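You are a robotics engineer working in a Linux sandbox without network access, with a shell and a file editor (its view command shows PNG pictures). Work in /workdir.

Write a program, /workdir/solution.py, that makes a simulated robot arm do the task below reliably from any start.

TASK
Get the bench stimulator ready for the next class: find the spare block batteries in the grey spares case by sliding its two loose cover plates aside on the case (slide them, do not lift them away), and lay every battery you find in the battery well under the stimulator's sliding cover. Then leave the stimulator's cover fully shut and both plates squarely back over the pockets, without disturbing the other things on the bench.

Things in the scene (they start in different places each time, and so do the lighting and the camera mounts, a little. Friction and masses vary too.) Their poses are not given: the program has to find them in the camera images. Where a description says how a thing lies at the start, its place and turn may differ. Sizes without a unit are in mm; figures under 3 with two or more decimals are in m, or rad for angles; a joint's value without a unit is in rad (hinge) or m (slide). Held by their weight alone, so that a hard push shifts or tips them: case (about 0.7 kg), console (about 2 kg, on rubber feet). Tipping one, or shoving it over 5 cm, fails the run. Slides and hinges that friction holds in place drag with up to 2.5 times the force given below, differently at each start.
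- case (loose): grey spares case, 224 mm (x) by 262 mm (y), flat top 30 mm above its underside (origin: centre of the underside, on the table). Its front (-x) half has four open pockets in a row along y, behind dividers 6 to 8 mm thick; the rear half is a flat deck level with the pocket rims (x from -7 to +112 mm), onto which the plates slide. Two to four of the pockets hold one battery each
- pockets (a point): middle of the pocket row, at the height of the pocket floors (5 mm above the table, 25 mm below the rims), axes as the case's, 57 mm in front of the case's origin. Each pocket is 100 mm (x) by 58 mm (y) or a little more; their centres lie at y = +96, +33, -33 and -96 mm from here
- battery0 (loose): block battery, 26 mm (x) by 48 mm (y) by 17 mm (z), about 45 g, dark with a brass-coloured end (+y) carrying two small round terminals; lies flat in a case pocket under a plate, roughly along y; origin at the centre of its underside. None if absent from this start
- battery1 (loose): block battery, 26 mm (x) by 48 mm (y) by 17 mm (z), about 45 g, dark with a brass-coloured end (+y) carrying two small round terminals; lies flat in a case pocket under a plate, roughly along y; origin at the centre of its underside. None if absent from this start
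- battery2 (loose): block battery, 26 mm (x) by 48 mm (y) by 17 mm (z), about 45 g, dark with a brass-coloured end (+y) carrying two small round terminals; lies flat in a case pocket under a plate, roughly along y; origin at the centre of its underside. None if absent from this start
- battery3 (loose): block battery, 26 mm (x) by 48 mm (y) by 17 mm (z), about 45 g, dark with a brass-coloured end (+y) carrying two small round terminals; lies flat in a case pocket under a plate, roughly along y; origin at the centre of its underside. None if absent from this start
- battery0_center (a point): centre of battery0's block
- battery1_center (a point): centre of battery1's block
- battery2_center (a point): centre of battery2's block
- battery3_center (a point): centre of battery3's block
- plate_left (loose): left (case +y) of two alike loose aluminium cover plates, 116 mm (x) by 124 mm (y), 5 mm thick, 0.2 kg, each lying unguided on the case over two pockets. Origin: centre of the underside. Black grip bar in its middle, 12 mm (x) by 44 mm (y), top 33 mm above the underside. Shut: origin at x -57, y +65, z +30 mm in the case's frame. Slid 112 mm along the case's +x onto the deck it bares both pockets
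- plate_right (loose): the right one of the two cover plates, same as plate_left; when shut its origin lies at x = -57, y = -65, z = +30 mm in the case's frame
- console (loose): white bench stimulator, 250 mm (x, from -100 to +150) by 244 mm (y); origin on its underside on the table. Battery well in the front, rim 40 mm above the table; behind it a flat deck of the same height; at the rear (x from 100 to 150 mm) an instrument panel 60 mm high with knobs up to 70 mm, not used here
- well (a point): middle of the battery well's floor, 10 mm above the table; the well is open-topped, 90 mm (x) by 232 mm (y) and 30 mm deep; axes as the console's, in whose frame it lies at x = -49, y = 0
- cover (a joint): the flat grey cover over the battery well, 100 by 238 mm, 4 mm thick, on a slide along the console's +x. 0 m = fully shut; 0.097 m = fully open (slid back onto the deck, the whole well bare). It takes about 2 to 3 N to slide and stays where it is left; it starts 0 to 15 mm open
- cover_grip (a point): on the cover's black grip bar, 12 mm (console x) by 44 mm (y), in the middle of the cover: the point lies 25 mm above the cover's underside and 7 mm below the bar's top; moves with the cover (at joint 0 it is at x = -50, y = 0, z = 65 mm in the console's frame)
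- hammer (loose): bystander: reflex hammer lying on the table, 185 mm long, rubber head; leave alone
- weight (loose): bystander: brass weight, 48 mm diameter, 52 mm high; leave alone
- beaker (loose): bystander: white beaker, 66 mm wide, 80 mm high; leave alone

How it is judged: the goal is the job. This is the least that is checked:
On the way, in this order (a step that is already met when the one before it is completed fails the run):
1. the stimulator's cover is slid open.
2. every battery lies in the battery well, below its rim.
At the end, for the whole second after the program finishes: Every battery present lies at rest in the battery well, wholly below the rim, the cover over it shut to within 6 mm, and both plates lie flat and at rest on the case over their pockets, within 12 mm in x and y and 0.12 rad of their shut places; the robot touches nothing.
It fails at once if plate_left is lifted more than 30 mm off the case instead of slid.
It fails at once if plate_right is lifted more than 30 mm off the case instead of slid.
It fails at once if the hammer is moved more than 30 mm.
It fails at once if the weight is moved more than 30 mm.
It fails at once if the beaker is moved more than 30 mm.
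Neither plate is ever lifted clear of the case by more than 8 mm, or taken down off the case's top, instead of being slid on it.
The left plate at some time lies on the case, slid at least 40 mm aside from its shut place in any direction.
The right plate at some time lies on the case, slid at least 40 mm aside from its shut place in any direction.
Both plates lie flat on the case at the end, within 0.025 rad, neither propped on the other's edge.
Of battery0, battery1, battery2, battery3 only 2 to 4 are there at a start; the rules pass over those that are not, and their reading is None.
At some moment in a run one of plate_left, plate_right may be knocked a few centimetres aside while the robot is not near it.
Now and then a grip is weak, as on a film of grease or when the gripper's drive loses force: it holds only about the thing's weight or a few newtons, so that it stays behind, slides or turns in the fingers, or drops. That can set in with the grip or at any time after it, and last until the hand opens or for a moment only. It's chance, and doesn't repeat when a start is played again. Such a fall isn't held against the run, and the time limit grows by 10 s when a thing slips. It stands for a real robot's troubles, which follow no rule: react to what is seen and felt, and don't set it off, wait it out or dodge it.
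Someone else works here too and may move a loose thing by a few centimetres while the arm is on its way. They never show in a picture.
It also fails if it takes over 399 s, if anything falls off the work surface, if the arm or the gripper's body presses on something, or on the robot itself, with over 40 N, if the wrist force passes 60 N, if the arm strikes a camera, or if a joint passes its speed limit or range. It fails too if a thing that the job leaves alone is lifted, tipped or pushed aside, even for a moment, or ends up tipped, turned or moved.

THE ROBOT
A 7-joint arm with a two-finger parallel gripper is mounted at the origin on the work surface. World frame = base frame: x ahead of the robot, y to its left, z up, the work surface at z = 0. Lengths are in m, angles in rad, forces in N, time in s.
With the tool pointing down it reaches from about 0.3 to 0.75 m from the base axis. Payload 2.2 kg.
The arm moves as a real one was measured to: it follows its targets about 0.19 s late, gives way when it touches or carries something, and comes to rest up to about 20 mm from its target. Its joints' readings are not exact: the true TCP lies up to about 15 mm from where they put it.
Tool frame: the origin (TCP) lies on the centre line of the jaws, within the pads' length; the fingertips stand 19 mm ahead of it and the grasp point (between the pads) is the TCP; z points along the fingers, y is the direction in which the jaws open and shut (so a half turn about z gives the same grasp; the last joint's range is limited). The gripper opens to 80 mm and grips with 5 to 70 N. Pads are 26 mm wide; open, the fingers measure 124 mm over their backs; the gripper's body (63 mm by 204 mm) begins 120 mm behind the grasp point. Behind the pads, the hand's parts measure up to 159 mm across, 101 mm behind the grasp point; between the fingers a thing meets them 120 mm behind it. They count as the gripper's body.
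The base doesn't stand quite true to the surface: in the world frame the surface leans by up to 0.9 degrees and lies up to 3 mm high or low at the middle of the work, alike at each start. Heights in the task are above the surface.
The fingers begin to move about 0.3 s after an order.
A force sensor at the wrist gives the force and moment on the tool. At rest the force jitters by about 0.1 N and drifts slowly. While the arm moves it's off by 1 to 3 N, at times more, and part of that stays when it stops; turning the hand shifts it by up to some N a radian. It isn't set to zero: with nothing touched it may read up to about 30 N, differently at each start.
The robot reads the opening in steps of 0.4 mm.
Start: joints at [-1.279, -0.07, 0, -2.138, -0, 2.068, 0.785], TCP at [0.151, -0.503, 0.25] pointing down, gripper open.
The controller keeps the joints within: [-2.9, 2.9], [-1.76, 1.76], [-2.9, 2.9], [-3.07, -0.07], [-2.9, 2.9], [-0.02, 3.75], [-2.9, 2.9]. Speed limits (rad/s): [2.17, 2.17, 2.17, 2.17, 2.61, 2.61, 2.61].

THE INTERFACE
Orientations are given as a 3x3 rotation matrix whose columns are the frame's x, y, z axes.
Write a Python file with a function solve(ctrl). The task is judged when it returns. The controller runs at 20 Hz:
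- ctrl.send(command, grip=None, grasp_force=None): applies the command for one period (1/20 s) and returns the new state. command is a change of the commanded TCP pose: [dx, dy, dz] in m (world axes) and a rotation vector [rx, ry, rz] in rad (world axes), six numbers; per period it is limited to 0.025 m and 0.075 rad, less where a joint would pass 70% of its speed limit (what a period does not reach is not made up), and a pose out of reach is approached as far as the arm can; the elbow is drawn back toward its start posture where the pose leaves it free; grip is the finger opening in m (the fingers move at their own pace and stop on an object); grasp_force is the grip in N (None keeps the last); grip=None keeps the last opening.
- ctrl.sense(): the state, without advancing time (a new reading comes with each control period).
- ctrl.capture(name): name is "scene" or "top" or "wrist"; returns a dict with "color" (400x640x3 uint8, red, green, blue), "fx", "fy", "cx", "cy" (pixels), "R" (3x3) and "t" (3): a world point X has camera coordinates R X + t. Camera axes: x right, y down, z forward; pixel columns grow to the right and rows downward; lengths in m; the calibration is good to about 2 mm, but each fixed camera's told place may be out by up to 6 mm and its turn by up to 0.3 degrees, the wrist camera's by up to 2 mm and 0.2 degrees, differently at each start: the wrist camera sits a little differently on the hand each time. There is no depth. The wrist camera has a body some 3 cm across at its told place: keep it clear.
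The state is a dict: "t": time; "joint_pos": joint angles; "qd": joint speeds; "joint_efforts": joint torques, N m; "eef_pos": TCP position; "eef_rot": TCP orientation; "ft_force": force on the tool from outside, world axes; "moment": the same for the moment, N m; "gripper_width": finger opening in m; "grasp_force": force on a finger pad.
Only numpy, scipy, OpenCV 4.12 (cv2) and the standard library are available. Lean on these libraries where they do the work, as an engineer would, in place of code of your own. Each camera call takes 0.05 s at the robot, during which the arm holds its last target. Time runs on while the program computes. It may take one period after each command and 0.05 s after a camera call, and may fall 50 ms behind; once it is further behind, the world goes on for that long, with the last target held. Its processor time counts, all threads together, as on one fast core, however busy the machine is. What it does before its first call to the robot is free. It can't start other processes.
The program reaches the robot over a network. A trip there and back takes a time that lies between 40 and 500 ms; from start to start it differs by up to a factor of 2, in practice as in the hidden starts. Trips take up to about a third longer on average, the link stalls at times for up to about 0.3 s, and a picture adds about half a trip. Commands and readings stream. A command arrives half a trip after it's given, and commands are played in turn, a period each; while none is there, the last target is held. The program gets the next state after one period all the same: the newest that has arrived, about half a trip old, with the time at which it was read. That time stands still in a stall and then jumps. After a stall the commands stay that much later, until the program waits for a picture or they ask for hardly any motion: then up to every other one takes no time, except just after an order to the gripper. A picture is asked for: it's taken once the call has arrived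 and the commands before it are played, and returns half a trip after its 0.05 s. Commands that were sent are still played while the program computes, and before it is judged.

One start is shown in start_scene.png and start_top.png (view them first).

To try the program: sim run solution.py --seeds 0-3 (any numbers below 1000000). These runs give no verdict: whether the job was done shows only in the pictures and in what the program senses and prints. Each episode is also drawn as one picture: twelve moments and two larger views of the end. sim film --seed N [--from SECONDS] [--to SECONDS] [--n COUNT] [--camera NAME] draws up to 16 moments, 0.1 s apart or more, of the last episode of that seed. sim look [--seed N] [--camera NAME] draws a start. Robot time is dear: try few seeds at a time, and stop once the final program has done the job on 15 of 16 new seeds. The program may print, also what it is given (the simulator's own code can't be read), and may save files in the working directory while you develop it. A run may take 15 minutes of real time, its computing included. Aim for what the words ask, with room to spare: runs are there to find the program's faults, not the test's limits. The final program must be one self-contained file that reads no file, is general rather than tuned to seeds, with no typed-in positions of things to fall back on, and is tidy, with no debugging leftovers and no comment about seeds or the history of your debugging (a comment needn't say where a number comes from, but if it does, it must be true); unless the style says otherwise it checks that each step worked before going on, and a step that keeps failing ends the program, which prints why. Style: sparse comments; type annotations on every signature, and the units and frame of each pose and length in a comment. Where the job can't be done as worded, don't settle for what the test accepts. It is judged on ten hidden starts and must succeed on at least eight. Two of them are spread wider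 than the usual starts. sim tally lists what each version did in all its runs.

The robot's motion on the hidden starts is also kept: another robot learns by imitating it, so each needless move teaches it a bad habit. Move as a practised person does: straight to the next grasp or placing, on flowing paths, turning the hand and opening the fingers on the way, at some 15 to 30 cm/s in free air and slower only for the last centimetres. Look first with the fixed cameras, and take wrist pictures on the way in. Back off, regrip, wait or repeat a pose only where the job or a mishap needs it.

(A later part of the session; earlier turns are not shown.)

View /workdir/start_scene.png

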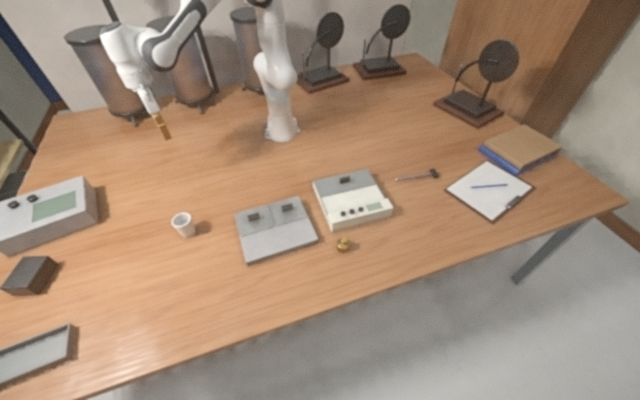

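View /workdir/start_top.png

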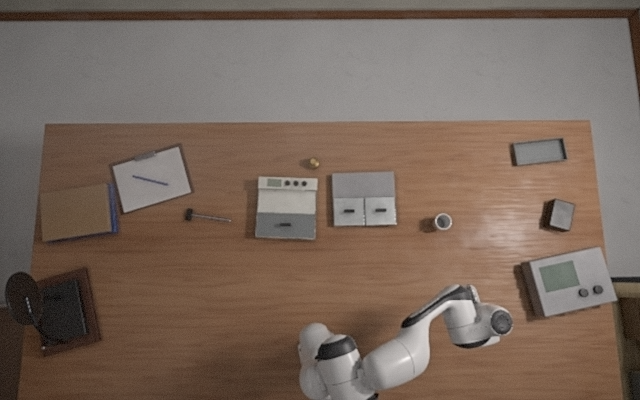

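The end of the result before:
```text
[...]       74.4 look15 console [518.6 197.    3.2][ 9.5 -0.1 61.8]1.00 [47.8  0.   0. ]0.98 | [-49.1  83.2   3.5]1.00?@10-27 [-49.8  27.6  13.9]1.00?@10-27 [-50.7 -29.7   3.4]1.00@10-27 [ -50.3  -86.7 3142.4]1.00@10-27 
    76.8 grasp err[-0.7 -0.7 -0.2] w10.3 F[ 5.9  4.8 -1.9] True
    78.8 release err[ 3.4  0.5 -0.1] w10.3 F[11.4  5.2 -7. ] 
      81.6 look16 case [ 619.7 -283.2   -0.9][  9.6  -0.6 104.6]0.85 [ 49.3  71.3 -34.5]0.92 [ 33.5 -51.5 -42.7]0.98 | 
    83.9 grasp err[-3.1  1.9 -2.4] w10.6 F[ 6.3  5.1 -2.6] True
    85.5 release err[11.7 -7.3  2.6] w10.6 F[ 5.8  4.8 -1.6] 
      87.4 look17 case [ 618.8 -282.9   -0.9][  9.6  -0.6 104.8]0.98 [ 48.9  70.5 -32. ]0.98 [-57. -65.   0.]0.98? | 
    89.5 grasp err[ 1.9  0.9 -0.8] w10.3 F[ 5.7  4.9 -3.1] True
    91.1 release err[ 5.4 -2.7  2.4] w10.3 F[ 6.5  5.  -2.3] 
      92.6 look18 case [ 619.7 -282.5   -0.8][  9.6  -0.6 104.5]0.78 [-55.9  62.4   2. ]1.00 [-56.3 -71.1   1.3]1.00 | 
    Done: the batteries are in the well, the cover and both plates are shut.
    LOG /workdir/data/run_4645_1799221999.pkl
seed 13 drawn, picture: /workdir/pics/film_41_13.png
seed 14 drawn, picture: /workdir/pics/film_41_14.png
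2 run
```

```bash
cd /workdir && export OMP_NUM_THREADS=1 && python3 dev/rp.py 13d:4,6,9,10 14d:5,13; python3 dev/ts.py 2>&1 | tail -3; cat dev/ts.py
```

View /workdir/pics/w.png

```text
13d 4 0.07 console [531.6  89.1   3.2][   9.6    0.7 -153. ]1.00 [47.  0.  0.]0.00? |
13d 6 0.08 console [531.5  88.7   3.1][   9.6    0.7 -153.2]1.00 [47.  0.  0.]0.00? | [-88.9  81.3  18.4]0.83@10-27
13d 9 0.09 console [532.3  89.3   3.1][   9.6    0.7 -153. ]0.98 [47.2  0.   0. ]1.00 | [-87.3  82.4  26.3]0.67@10-27 [-49.5  26.4  -0. ]1.00@10-27
13d 10 0.09 console [531.7  89.    3.1][   9.6    0.7 -152.8]0.98 [47.2  0.   0. ]0.00? | [-88.3  81.7 -22.2]0.83@10-27 [-49.7  26.3  -7.4]1.00@10-27
14d 5 0.10 case [ 619.5 -283.9   -1. ][  9.6  -0.6 104.3]0.68 [49.9 65.8 -3.7]0.00? [ 49. -65.   0.]0.00? | [-65.2 -94.4 188.9]0.00?@5-22 [-53.2  98.1  -1.2]1.00@5-22 [ -65.9  -32.8 -169.5]0.96@5-22 [-80.6 202.5  72.6]1.00@0-17
14d 13 0.04 case [ 620. -284.   -1.][  9.6  -0.6 104.6]0.00? [49.7 67.1 -1.2]0.00? [ 33.  -51.2 -33. ]0.00? | [ -45.8  197.5 1351.8]1.00@0-17
    L=pickle.load(open(f'data/r{sys.argv[1]}.pkl','rb')); k=[i for n,i in L['marks']]; a,b=k[int(sys.argv[2])]-int(sys.argv[4]),k[int(sys.argv[3])]+10
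                                ~~~~~~~~^^^
IndexError: list index out of range
exec(open('/workdir/dev/rp.py').read().split("\nif __name__")[0])
L=pickle.load(open(f'data/r{sys.argv[1]}.pkl','rb')); k=[i for n,i in L['marks']]; a,b=k[int(sys.argv[2])]-int(sys.argv[4]),k[int(sys.argv[3])]+10
for i in range(a,b,2):
    p,y,s,q,d=L['steps'][i]; T=kinematics(s['joint_pos']+JOINT_ZERO)[0]
    print(i,'%.2f'%s['t'],mm(p),mm(T[:3,3]),mm(T[:3,3]-p),mm(rotvec(T[:3,:3]@pointing_down(y).T)),d,s['ft_force'],'%.1f'%(s['gripper_width']*1e3),'*' if i in k or i+1 in k else '')
```

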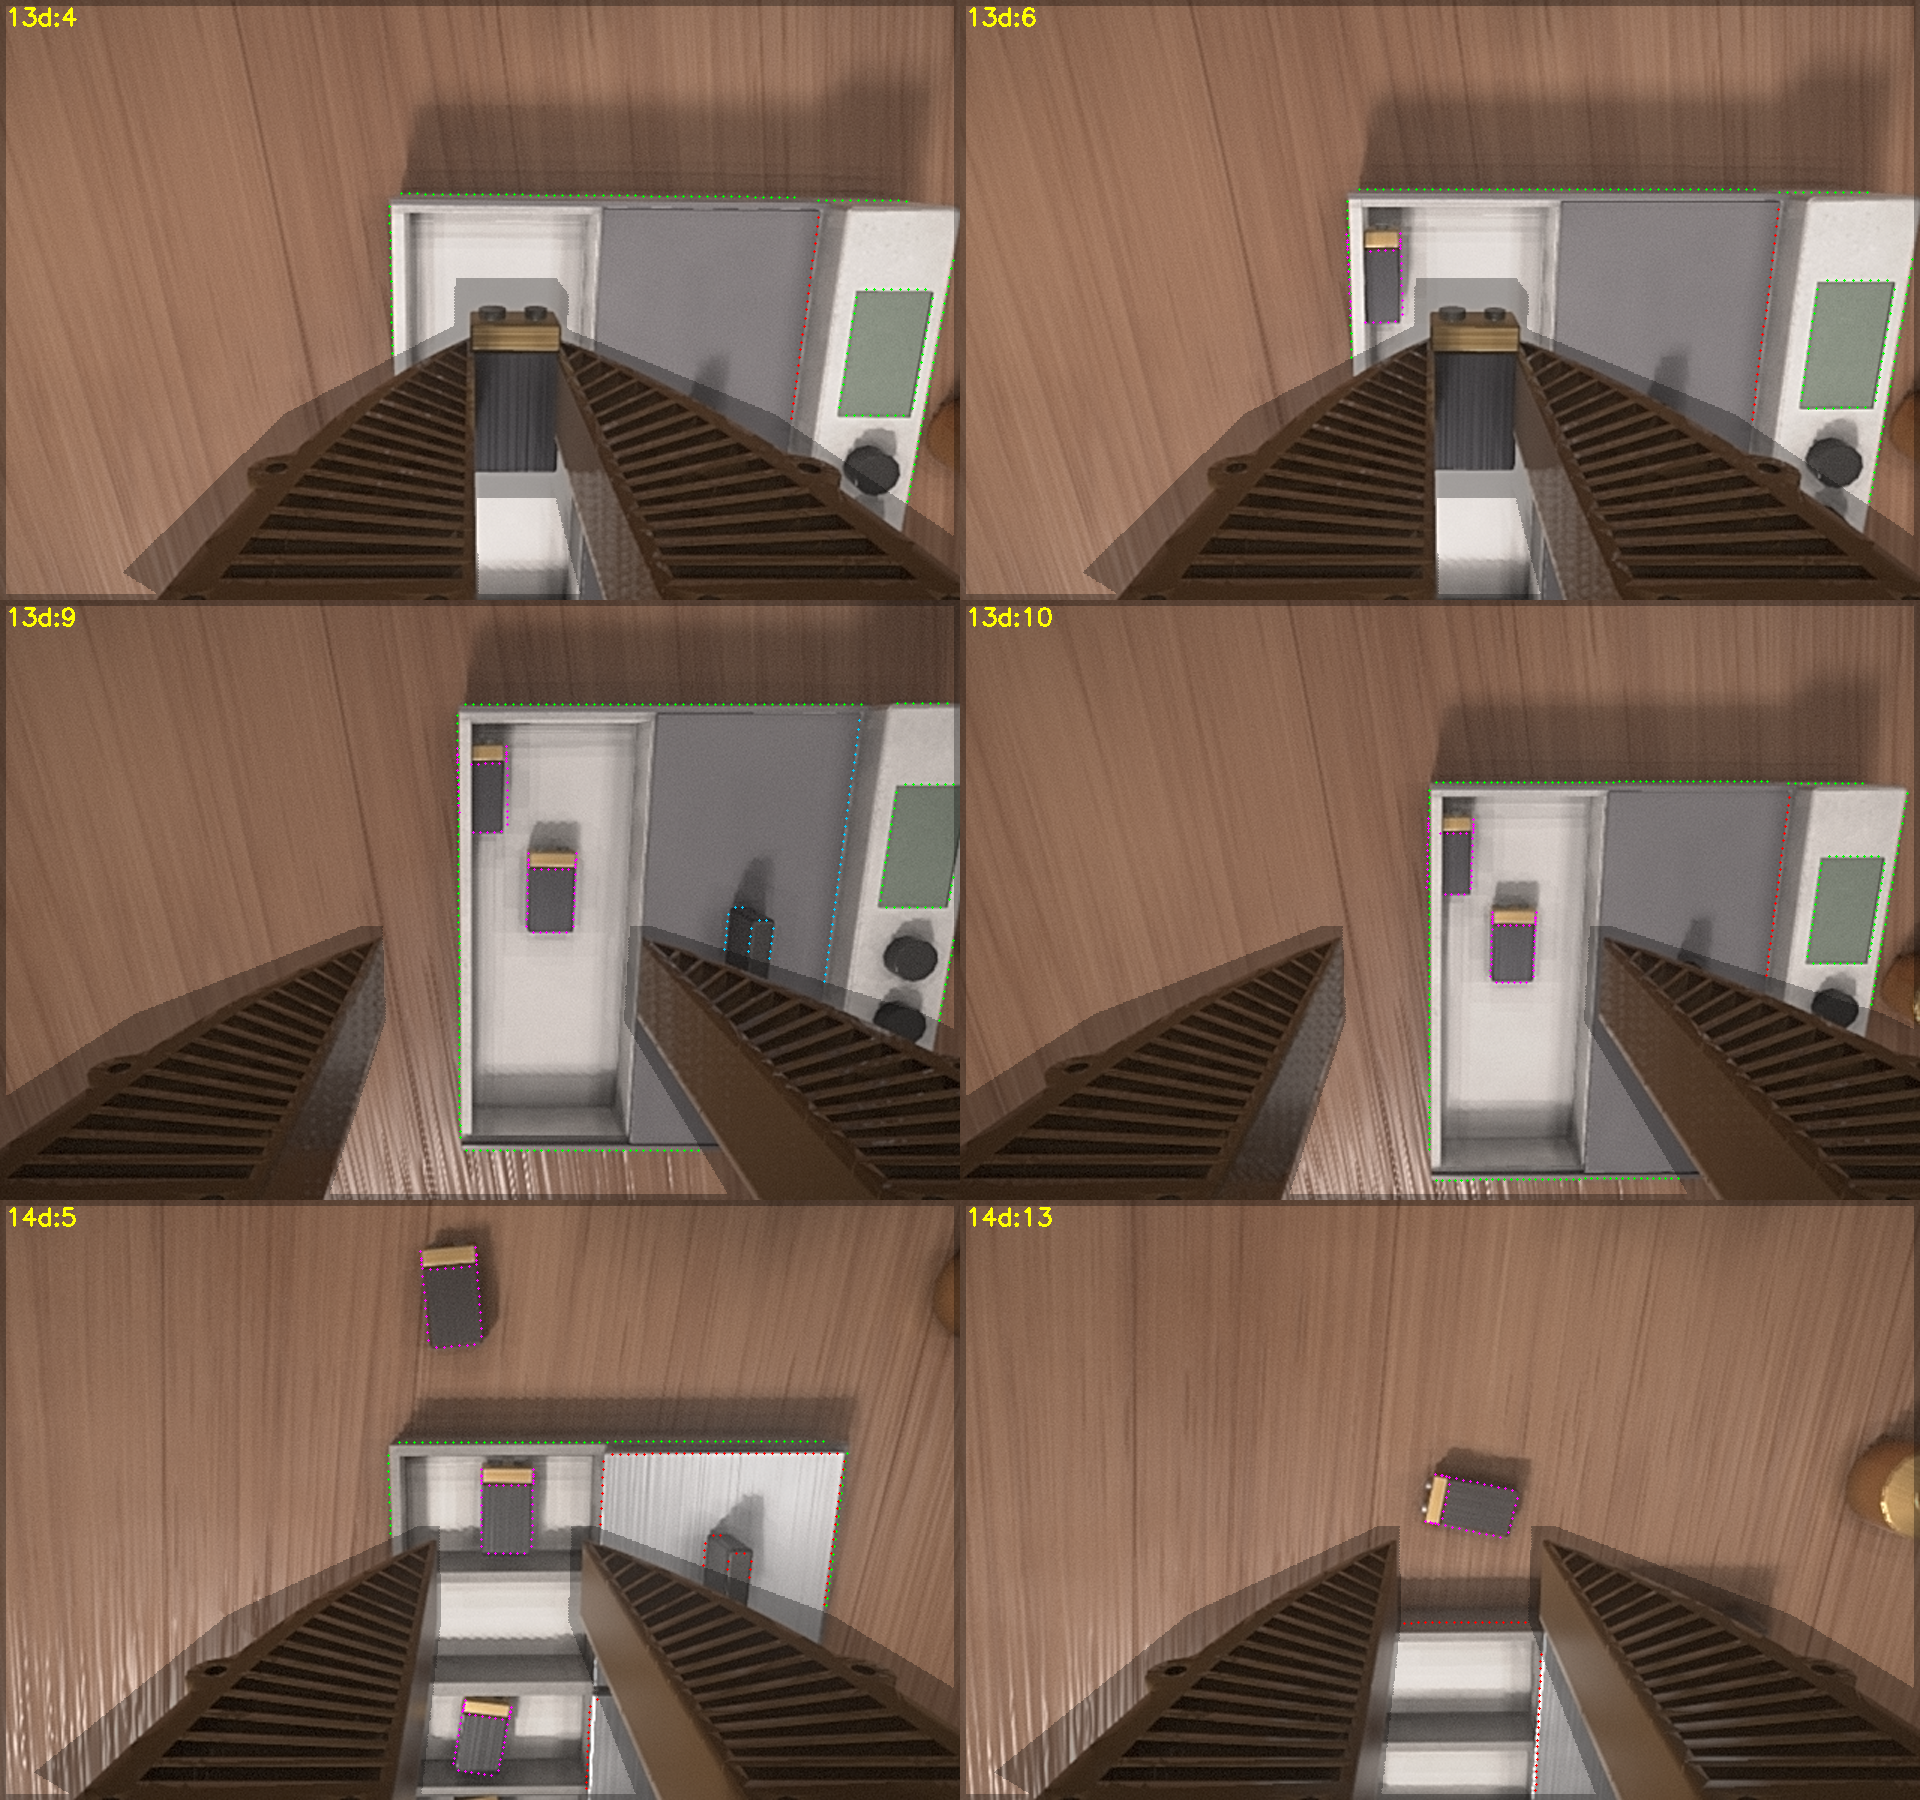

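```bash
cd /workdir && export OMP_NUM_THREADS=1 && python3 dev/ts.py 14d -4 -3 4; python3 dev/ts.py 14d -2 -1 0;  python3 dev/ts.py 14d 2 3 0
```

```text
1461 83.74 [ 658.4 -331.5   60.6] [ 655.1 -329.4   58.3] [-3.3  2.1 -2.3] [1.8 5.4 0.8] [-1.   0.6  1.  -1.  -1.   1.   1. ] [ 6.2  4.8 -2.8] 29.4 
1463 83.88 [ 658.4 -331.5   60.6] [ 655.1 -329.6   58.2] [-3.2  2.  -2.4] [1.8 5.1 0.5] [-1.   0.6  1.  -1.  -1.   1.   1. ] [ 7.3  4.6 -2.7] 15.2 
1465 83.97 [ 658.1 -331.6   60.6] [ 655.3 -329.6   58.2] [-2.8  2.  -2.4] [1.8 4.6 0.4] [-1.   0.4  1.  -1.  -1.   1.   1. ] [ 5.9  5.1 -2.3] 10.6 *
1467 84.08 [ 654.5 -332.4   60.4] [ 655.3 -329.7   58.2] [ 0.9  2.8 -2.2] [ 1.9  4.6 -1.4] [-1.  -1.   1.  -1.  -1.   1.  -0.1] [ 6.1  5.  -2.3] 10.6 
1469 84.19 [ 644.5 -334.7   59.8] [ 655.4 -329.7   58.2] [10.9  5.  -1.6] [ 1.9  4.6 -6.1] [-1. -1.  1. -1. -1.  1. -1.] [ 5.9  4.8 -2.3] 10.6 
1471 84.27 [ 631.1 -337.8   58.9] [ 655.4 -329.7   58.2] [24.3  8.1 -0.7] [  1.9   4.6 -12.3] [-1. -1.  1. -1. -1.  1. -1.] [ 5.9  4.9 -2.2] 10.6 
1473 84.38 [ 617.5 -340.9   58.1] [ 655.5 -329.8   58.2] [38.  11.2  0.1] [  1.8   4.7 -18.7] [-1. -1.  1. -1. -1.  1. -1.] [ 5.9  5.  -2.2] 10.6 
1475 84.47 [ 603.9 -344.1   57.3] [ 655.5 -329.8   58.2] [51.6 14.3  0.9] [  1.9   4.7 -24.6] [-1. -1.  1. -1. -1.  1. -1.] [ 6.   5.1 -1.6] 10.6 
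1477 84.47 [ 590.3 -347.2   56.5] [ 655.5 -329.8   58.2] [65.2 17.4  1.7] [  1.9   4.7 -31. ] [-1. -1.  1. -1. -1.  1. -1.] [ 6.   5.1 -1.6] 10.6 
1479 84.67 [ 577.5 -350.1   55.7] [ 653.8 -333.4   58.1] [76.4 16.8  2.4] [ -0.2   0.8 -33.6] [-1. -1.  1. -1. -1.  1. -1.] [ 7.3  5.7 -1.8] 10.6 
1481 84.77 [ 569.2 -352.    55.2] [ 648.  -338.6   58. ] [78.8 13.5  2.8] [ -2.7  -4.3 -33.4] [-1. -1.  1. -1. -1.  1. -1.] [ 8.   5.9 -1. ] 10.6 
1483 84.88 [ 566.7 -352.6   55. ] [ 637.  -344.3   58. ] [70.3  8.3  3. ] [ -2.1  -4.1 -32.1] [-1. -1.  1. -1. -1.  1. -1.] [ 6.6  4.8 -2.5] 10.6 
1485 85.00 [ 566.6 -352.6   55. ] [ 628.9 -346.8   57.9] [62.3  5.8  2.9] [ -0.7  -2.8 -29.9] [-1.  -1.   1.  -1.  -1.   1.  -0.8] [ 7.1  5.1 -0.9] 10.6 
1487 85.09 [ 566.6 -352.6   55. ] [ 622.4 -348.5   57.8] [55.8  4.1  2.8] [ -2.5  -5.2 -24.9] [-1.  -1.   1.  -1.  -1.   1.  -0.6] [ 8.   5.6 -0.6] 10.6 
1489 85.18 [ 566.6 -352.6   55. ] [ 613.3 -351.    57.7] [46.7  1.6  2.7] [ -3.8  -6.6 -19.2] [-1.  -1.   1.  -1.  -1.   1.  -0.3] [ 8.2  4.3 -0.8] 10.6 
1491 85.29 [ 566.6 -352.6   55. ] [ 599.7 -355.    57.7] [33.2 -2.3  2.7] [ -4.1  -6.8 -13. ] [-1.  -1.   1.  -1.  -1.   1.  -0.1] [ 7.5  5.  -0.4] 10.6 
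1493 85.40 [ 566.6 -352.6   55. ] [ 585.9 -358.6   57.6] [19.3 -6.   2.6] [-3.  -5.5 -8.5] [-1.  -1.   1.  -1.  -1.   1.   0.1] [ 7.   4.4 -2. ] 10.6 
1495 85.47 [ 566.6 -352.6   55. ] [ 578.3 -359.9   57.6] [11.7 -7.3  2.6] [-1.7 -3.9 -6.8] [-1.  -1.   1.  -1.  -1.   1.   0.3] [ 5.8  4.8 -1.6] 10.6 *
1497 85.58 [ 566.6 -352.6   57. ] [ 572.5 -359.7   57.6] [ 5.9 -7.1  0.6] [-0.4 -2.1 -6.4] [-1.  -1.   1.  -0.9 -1.   0.1  0.5] [ 6.3  4.4 -1.4] 10.6 
1499 85.66 [ 566.6 -352.6   67. ] [ 570.8 -358.6   57.6] [ 4.2 -6.  -9.4] [-0.4 -1.4 -5.3] [-1.  -1.   1.  -0.5 -1.  -1.   0.9] [ 6.6  3.9 -1.3] 10.6 
1501 85.80 [ 566.6 -352.6   85. ] [ 570.4 -357.    57.6] [  3.8  -4.3 -27.4] [-0.4 -1.1 -2.3] [-1.  -1.   1.   0.7 -1.  -1.   1. ] [ 6.4  4.3 -1.2] 10.6 
1503 85.87 [ 568.1 -350.4  103.8] [ 570.3 -356.7   57.6] [  2.3  -6.3 -46.2] [-0.5 -0.9 -1.6] [-0.4 -1.   1.   1.  -1.  -1.   1. ] [ 6.3  4.2 -1.2] 11.7 
1505 86.00 [ 575.5 -339.2  117.7] [ 569.5 -355.4   56.4] [ -6.  -16.3 -61.3] [ 1.4  1.2 -0.8] [ 1. -1.  1.  1. -1. -1.  1.] [ 6.3  4.8 -3. ] 23.0 
1561 89.49 [ 659.9 -208.3   61.8] [ 662.1 -207.3   61. ] [ 2.2  1.  -0.8] [3.7 1.2 0.4] [ 1.   0.8 -0.5 -1.  -0.2  1.   0.9] [ 5.9  5.  -2.8] 10.3 *
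1563 89.60 [ 656.2 -208.8   61.7] [ 662.  -207.3   61. ] [ 5.9  1.5 -0.7] [ 3.7  1.2 -0.7] [ 0.4 -1.  -0.6 -1.  -0.1  1.   0. ] [ 6.   4.8 -2.9] 10.3 
1565 89.72 [ 646.  -210.3   61.3] [ 662.  -207.3   61. ] [16.   3.  -0.3] [ 3.7  1.2 -3.7] [-1.  -1.  -0.7 -1.  -0.   1.  -1. ] [ 5.9  5.  -2.6] 10.3 
1567 89.82 [ 632.5 -212.4   60.8] [ 662.  -207.3   61. ] [29.6  5.1  0.2] [ 3.7  1.2 -7.7] [-1.  -1.  -0.9 -1.   0.1  1.  -1. ] [ 5.9  5.  -2.6] 10.3 
1569 89.91 [ 618.6 -214.4   60.3] [ 662.  -207.3   61. ] [43.4  7.1  0.7] [  3.7   1.2 -11.8] [-1.  -1.  -1.  -1.   0.3  1.  -1. ] [ 6.   5.  -2.7] 10.3 
1571 90.01 [ 604.8 -216.5   59.8] [ 662.  -207.4   61. ] [57.2  9.1  1.2] [  3.6   1.2 -16. ] [-1.  -1.  -1.  -1.   0.4  1.  -1. ] [ 6.2  5.3 -2.1] 10.3 
1573 90.12 [ 590.9 -218.6   59.3] [ 661.2 -207.8   61. ] [70.3 10.8  1.7] [  2.7  -1.5 -19.1] [-1.  -1.  -1.  -1.   0.6  1.  -1. ] [ 7.   5.1 -1.8] 10.3 
1575 90.21 [ 577.1 -220.6   58.8] [ 658.  -209.3   60.9] [80.9 11.4  2.1] [  1.7  -4.7 -20.5] [-1.  -1.  -1.  -1.   0.8  1.  -1. ] [ 7.1  5.6 -0.6] 10.3 
1577 90.30 [ 564.  -222.6   58.3] [ 651.  -212.    60.7] [87.  10.5  2.4] [  0.6  -7.4 -21.1] [-1. -1. -1. -1.  1.  1. -1.] [ 7.3  5.1 -1.4] 10.3 
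1579 90.39 [ 555.2 -223.9   58. ] [ 640.6 -215.6   60.6] [85.4  8.3  2.7] [ -0.2  -8.2 -20.3] [-1. -1. -1. -1.  1.  1. -1.] [ 7.5  5.5 -0.9] 10.3 
1581 90.51 [ 552.4 -224.3   57.9] [ 624.8 -220.    60.5] [72.4  4.3  2.7] [ -0.7  -7.7 -16.8] [-1. -1. -1. -1.  1.  1. -1.] [ 7.8  5.1 -1. ] 10.3 
1583 90.58 [ 552.3 -224.3   57.9] [ 614.  -222.3   60.5] [61.7  2.   2.6] [ -0.9  -7.1 -13.9] [-1.  -1.  -0.9 -1.   1.   1.  -1. ] [ 7.4  4.8 -0.7] 10.3 
1585 90.71 [ 552.3 -224.3   57.9] [ 596.  -225.3   60.3] [43.7 -1.   2.5] [-1.2 -6.2 -8.8] [-1.  -1.  -0.9 -1.   0.9  1.  -1. ] [ 6.9  3.9 -2.1] 10.3 
1587 90.81 [ 552.3 -224.3   57.9] [ 582.1 -227.    60.3] [29.8 -2.6  2.4] [-0.7 -5.5 -5.1] [-1.  -1.  -0.8 -1.   0.9  1.  -0.9] [ 7.4  4.3 -1.4] 10.3 
1589 90.91 [ 552.3 -224.3   57.9] [ 569.9 -228.    60.3] [17.6 -3.7  2.4] [-0.2 -3.7 -2.5] [-1.  -1.  -0.8 -1.   0.9  1.  -0.9] [ 6.3  4.  -1.9] 10.3 
1591 91.01 [ 552.3 -224.3   57.9] [ 561.7 -228.    60.3] [ 9.4 -3.6  2.4] [ 0.3 -1.5 -1.4] [-1.  -1.  -0.7 -1.   0.8  1.  -0.9] [ 5.8  4.9 -2.1] 10.3 
1593 91.12 [ 552.3 -224.3   57.9] [ 557.7 -227.    60.3] [ 5.4 -2.7  2.4] [ 0.7 -0.4 -1. ] [-1.  -1.  -0.7 -1.   0.8  1.  -0.9] [ 6.5  5.  -2.3] 10.3 *
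1595 91.22 [ 552.3 -224.3   59.8] [ 556.7 -226.6   60.3] [ 4.4 -2.2  0.4] [ 0.6 -0.5 -1. ] [-1.  -1.  -0.6 -0.9  0.7 -0.  -0.8] [ 6.6  4.6 -2.2] 10.3 
1597 91.31 [ 552.3 -224.3   69.8] [ 556.6 -226.5   60.2] [ 4.3 -2.2 -9.6] [ 0.6 -0.6 -1. ] [-1.  -1.  -0.6 -0.5  0.7 -1.  -0.8] [ 6.5  4.7 -2.5] 12.7 
1599 91.38 [ 552.3 -224.4   87.9] [ 556.1 -226.3   59.8] [  3.8  -1.9 -28. ] [ 0.9  0.3 -1. ] [-1.  -1.  -0.6  0.9  0.5 -1.  -0.7] [ 6.5  4.6 -3. ] 18.8 
1601 91.52 [ 552.7 -227.2  108. ] [ 555.1 -225.9   59. ] [  2.4   1.2 -48.9] [ 1.7  2.1 -1. ] [-1.  -1.  -0.9  1.   0.6 -1.  -1. ] [ 6.1  4.6 -2.7] 31.9 
1603 91.59 [ 554.3 -237.7  128.4] [ 555.  -225.9   58.9] [  0.7  11.8 -69.5] [ 1.8  2.3 -1. ] [-1.  -1.  -1.   1.   0.9 -1.  -1. ] [ 6.3  4.5 -2.9] 39.3 
223 12.77 [ 558.7 -223.3   61.3] [ 558.9 -223.6   61.2] [ 0.1 -0.3 -0.1] [0.8 3.5 0.1] [-1.   0.9  1.  -0.8 -1.   0.9  1. ] [ 6.1  5.1 -1.9] 10.3 *
225 12.87 [ 562.5 -223.    61.2] [ 558.8 -223.6   61.1] [-3.6 -0.6 -0.1] [0.8 3.5 0.4] [-0.9  1.   1.   1.  -1.  -0.3  1. ] [ 5.6  5.5 -0.5] 10.3 
227 12.96 [ 572.7 -222.    60.9] [ 558.8 -223.6   61.1] [-13.8  -1.6   0.2] [0.8 3.6 1. ] [-0.2  1.   1.   1.  -1.  -1.   1. ] [5.5 5.4 0. ] 10.3 
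229 13.03 [ 586.4 -220.8   60.5] [ 558.8 -223.6   61.1] [-27.5  -2.8   0.6] [0.8 3.6 1.9] [ 0.9  1.   1.   1.  -1.  -1.   1. ] [5.4 5.5 0.2] 10.3 
231 13.16 [ 600.3 -219.5   60.1] [ 558.8 -223.6   61. ] [-41.4  -4.1   1. ] [0.8 3.6 2.9] [ 1.  1.  1.  1. -1. -1.  1.] [5.6 5.4 0.1] 10.3 
233 13.23 [ 614.2 -218.2   59.7] [ 558.9 -223.6   61.1] [-55.3  -5.4   1.4] [0.7 3.6 3.8] [ 1.  1.  1.  1. -1. -1.  1.] [ 5.5  5.2 -0.7] 10.3 
235 13.36 [ 628.2 -216.9   59.3] [ 560.3 -223.    61.3] [-67.9  -6.1   2. ] [0.7 2.9 4.6] [ 1.  1.  1.  1. -1. -1.  1.] [ 5.4  4.7 -4.8] 10.3 
237 13.45 [ 642.1 -215.6   58.9] [ 564.4 -221.2   61.4] [-77.6  -5.6   2.5] [1.4 4.  5.2] [ 1.  1.  1.  1. -1. -1.  1.] [ 5.2  3.8 -4.8] 10.3 
239 13.55 [ 654.4 -214.5   58.5] [ 573.8 -218.6   61.7] [-80.6  -4.1   3.1] [2.5 4.6 5.7] [ 1.  1.  1.  1. -1. -1.  1.] [ 6.   4.7 -5.5] 10.3 
241 13.65 [ 661.1 -213.9   58.3] [ 586.5 -216.3   61.8] [-74.5  -2.4   3.4] [3.7 3.8 5.4] [ 1.  1.  1.  1. -1. -1.  1.] [ 5.8  5.7 -4.6] 10.3 
243 13.76 [ 662.3 -213.8   58.3] [ 601.5 -214.7   61.4] [-60.8  -1.    3.1] [5.  3.  4.5] [ 0.9  1.   1.   1.  -1.  -1.   1. ] [ 4.8  4.8 -3.2] 10.3 
245 13.87 [ 662.3 -213.8   58.3] [ 616.6 -214.    61.5] [-45.7  -0.3   3.2] [5.3 2.5 3.1] [ 0.7  1.   1.   1.  -1.  -1.   1. ] [ 5.6  3.8 -3.9] 10.3 
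247 13.96 [ 662.3 -213.8   58.3] [ 629.2 -213.4   61.5] [-33.1   0.4   3.2] [5.4 2.4 2.1] [ 0.4  1.   1.   1.  -1.  -1.   1. ] [ 6.6  4.9 -3.7] 10.3 
249 14.05 [ 662.3 -213.8   58.3] [ 641.2 -212.5   61.5] [-21.1   1.2   3.2] [5.2 2.  1.4] [ 0.2  1.   1.   1.  -1.  -1.   1. ] [ 6.8  5.5 -3. ] 10.3 
251 14.17 [ 662.3 -213.8   58.3] [ 653.2 -212.    61.5] [-9.1  1.8  3.2] [4.1 0.3 0.9] [-0.  1.  1.  1. -1. -1.  1.] [ 6.6  4.5 -1.6] 10.3 
253 14.25 [ 662.3 -213.8   58.3] [ 658.2 -212.3   61.5] [-4.2  1.5  3.2] [ 3.4 -0.8  0.8] [-0.2  1.   1.   1.  -1.  -1.   1. ] [ 6.6  5.5 -1.2] 10.3 
255 14.36 [ 662.3 -213.8   58.7] [ 660.9 -212.9   61.5] [-1.5  0.8  2.9] [ 2.9 -1.2  0.6] [-0.4  0.8  1.   1.  -1.  -1.   1. ] [ 6.   5.  -1.5] 10.3 *
257 14.44 [ 662.3 -213.8   64. ] [ 661.5 -213.1   61.5] [-0.8  0.6 -2.5] [ 2.7 -1.2  0.5] [-0.6 -1.   1.   1.  -1.  -1.   1. ] [ 5.9  5.2 -1.7] 10.3 
259 14.54 [ 662.3 -213.8   78.7] [ 661.6 -213.2   61.5] [ -0.7   0.5 -17.1] [ 2.5 -1.   0.5] [-0.7 -1.   1.   1.  -1.  -1.   1. ] [ 5.8  5.2 -1.8] 11.7 
261 14.67 [ 661.7 -214.8   97.8] [ 661.4 -213.3   60.9] [ -0.3   1.5 -36.8] [2.3 0.1 0.5] [-1.  -1.   1.   1.  -1.  -1.   0.7] [ 6.3  4.8 -2.8] 21.9 
263 14.76 [ 656.8 -222.7  113.5] [ 661.2 -213.3   60.2] [  4.5   9.4 -53.4] [2.1 1.1 0.5] [-1.  -1.   0.5  0.2 -0.9 -1.  -1. ] [ 6.3  4.7 -2.8] 31.2
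```

```bash
cd /workdir && export OMP_NUM_THREADS=1 && python3 - <<'E'
exec(open('/workdir/dev/rp.py').read().split("\nif __name__")[0])
ims=[]
for i in range(16):
    d=pickle.load(open('data/start%03d.pkl'%i,'rb')); sh=d['top'] if 'top' in d else None
    if i==0: print(type(d),list(d))
    v=View(sh); b=Bench(); ok=b.survey(v)
    im=sh['color'].copy(); a,z=v.project(np.array([apply(b.case.pose,[-.057,0,0]),apply(b.console.pose,[-.049,0,0])])).astype(int)
    cv2.line(im,tuple(a),tuple(z),(0,255,0),1)
    ims.append(cv2.resize(im[130:290,170:490],None,fx=1.5,fy=1.5)); print(i,ok,mm(b.case.pose[:2,3]),'%.2f'%heading(b.case.pose),mm(b.console.pose[:2,3]),'%.2f'%heading(b.console.pose))
sheet(ims,4)
E
```

View /workdir/pics/w.png

```text
<class 'dict'> ['top', 'scene']
0 True [507.6 244.1] -0.15 [ 668.6 -219.9] 0.07
1 True [ 450.1 -306.8] 0.14 [480.  136.1] -0.03
2 True [651.  226.5] -0.12 [ 533.1 -272.5] -0.13
3 True [ 545.8 -298.8] 0.03 [574.8 252.8] -0.10
4 True [533.  177.3] -0.13 [ 522.7 -221.9] -0.10
5 True [ 527.3 -283.4] -0.07 [599.6 276.3] -0.14
6 True [482.4 281.7] -0.04 [ 514.5 -222.6] -0.05
7 True [ 647.7 -172.9] -0.08 [580.8 278.3] 0.10
8 True [502.4 218.2] 0.08 [ 458.4 -171.5] -0.04
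9 True [ 615.2 -290.2] 0.08 [493.4 271. ] 0.12
10 True [639.8 188.5] -0.11 [ 557.7 -245.2] 0.10
11 True [531.6 167.4] -0.14 [ 411.8 -267.5] -0.11
12 True [ 642.1 -232.1] -0.10 [585.9 352.7] -0.11
13 True [ 561.2 -267. ] -0.07 [554.3 120.4] -0.15
14 True [ 619.7 -275.2] 0.11 [513.7 203.6] 0.07
15 True [529.2 328.5] -0.13 [ 507.1 -176.5] -0.05
```

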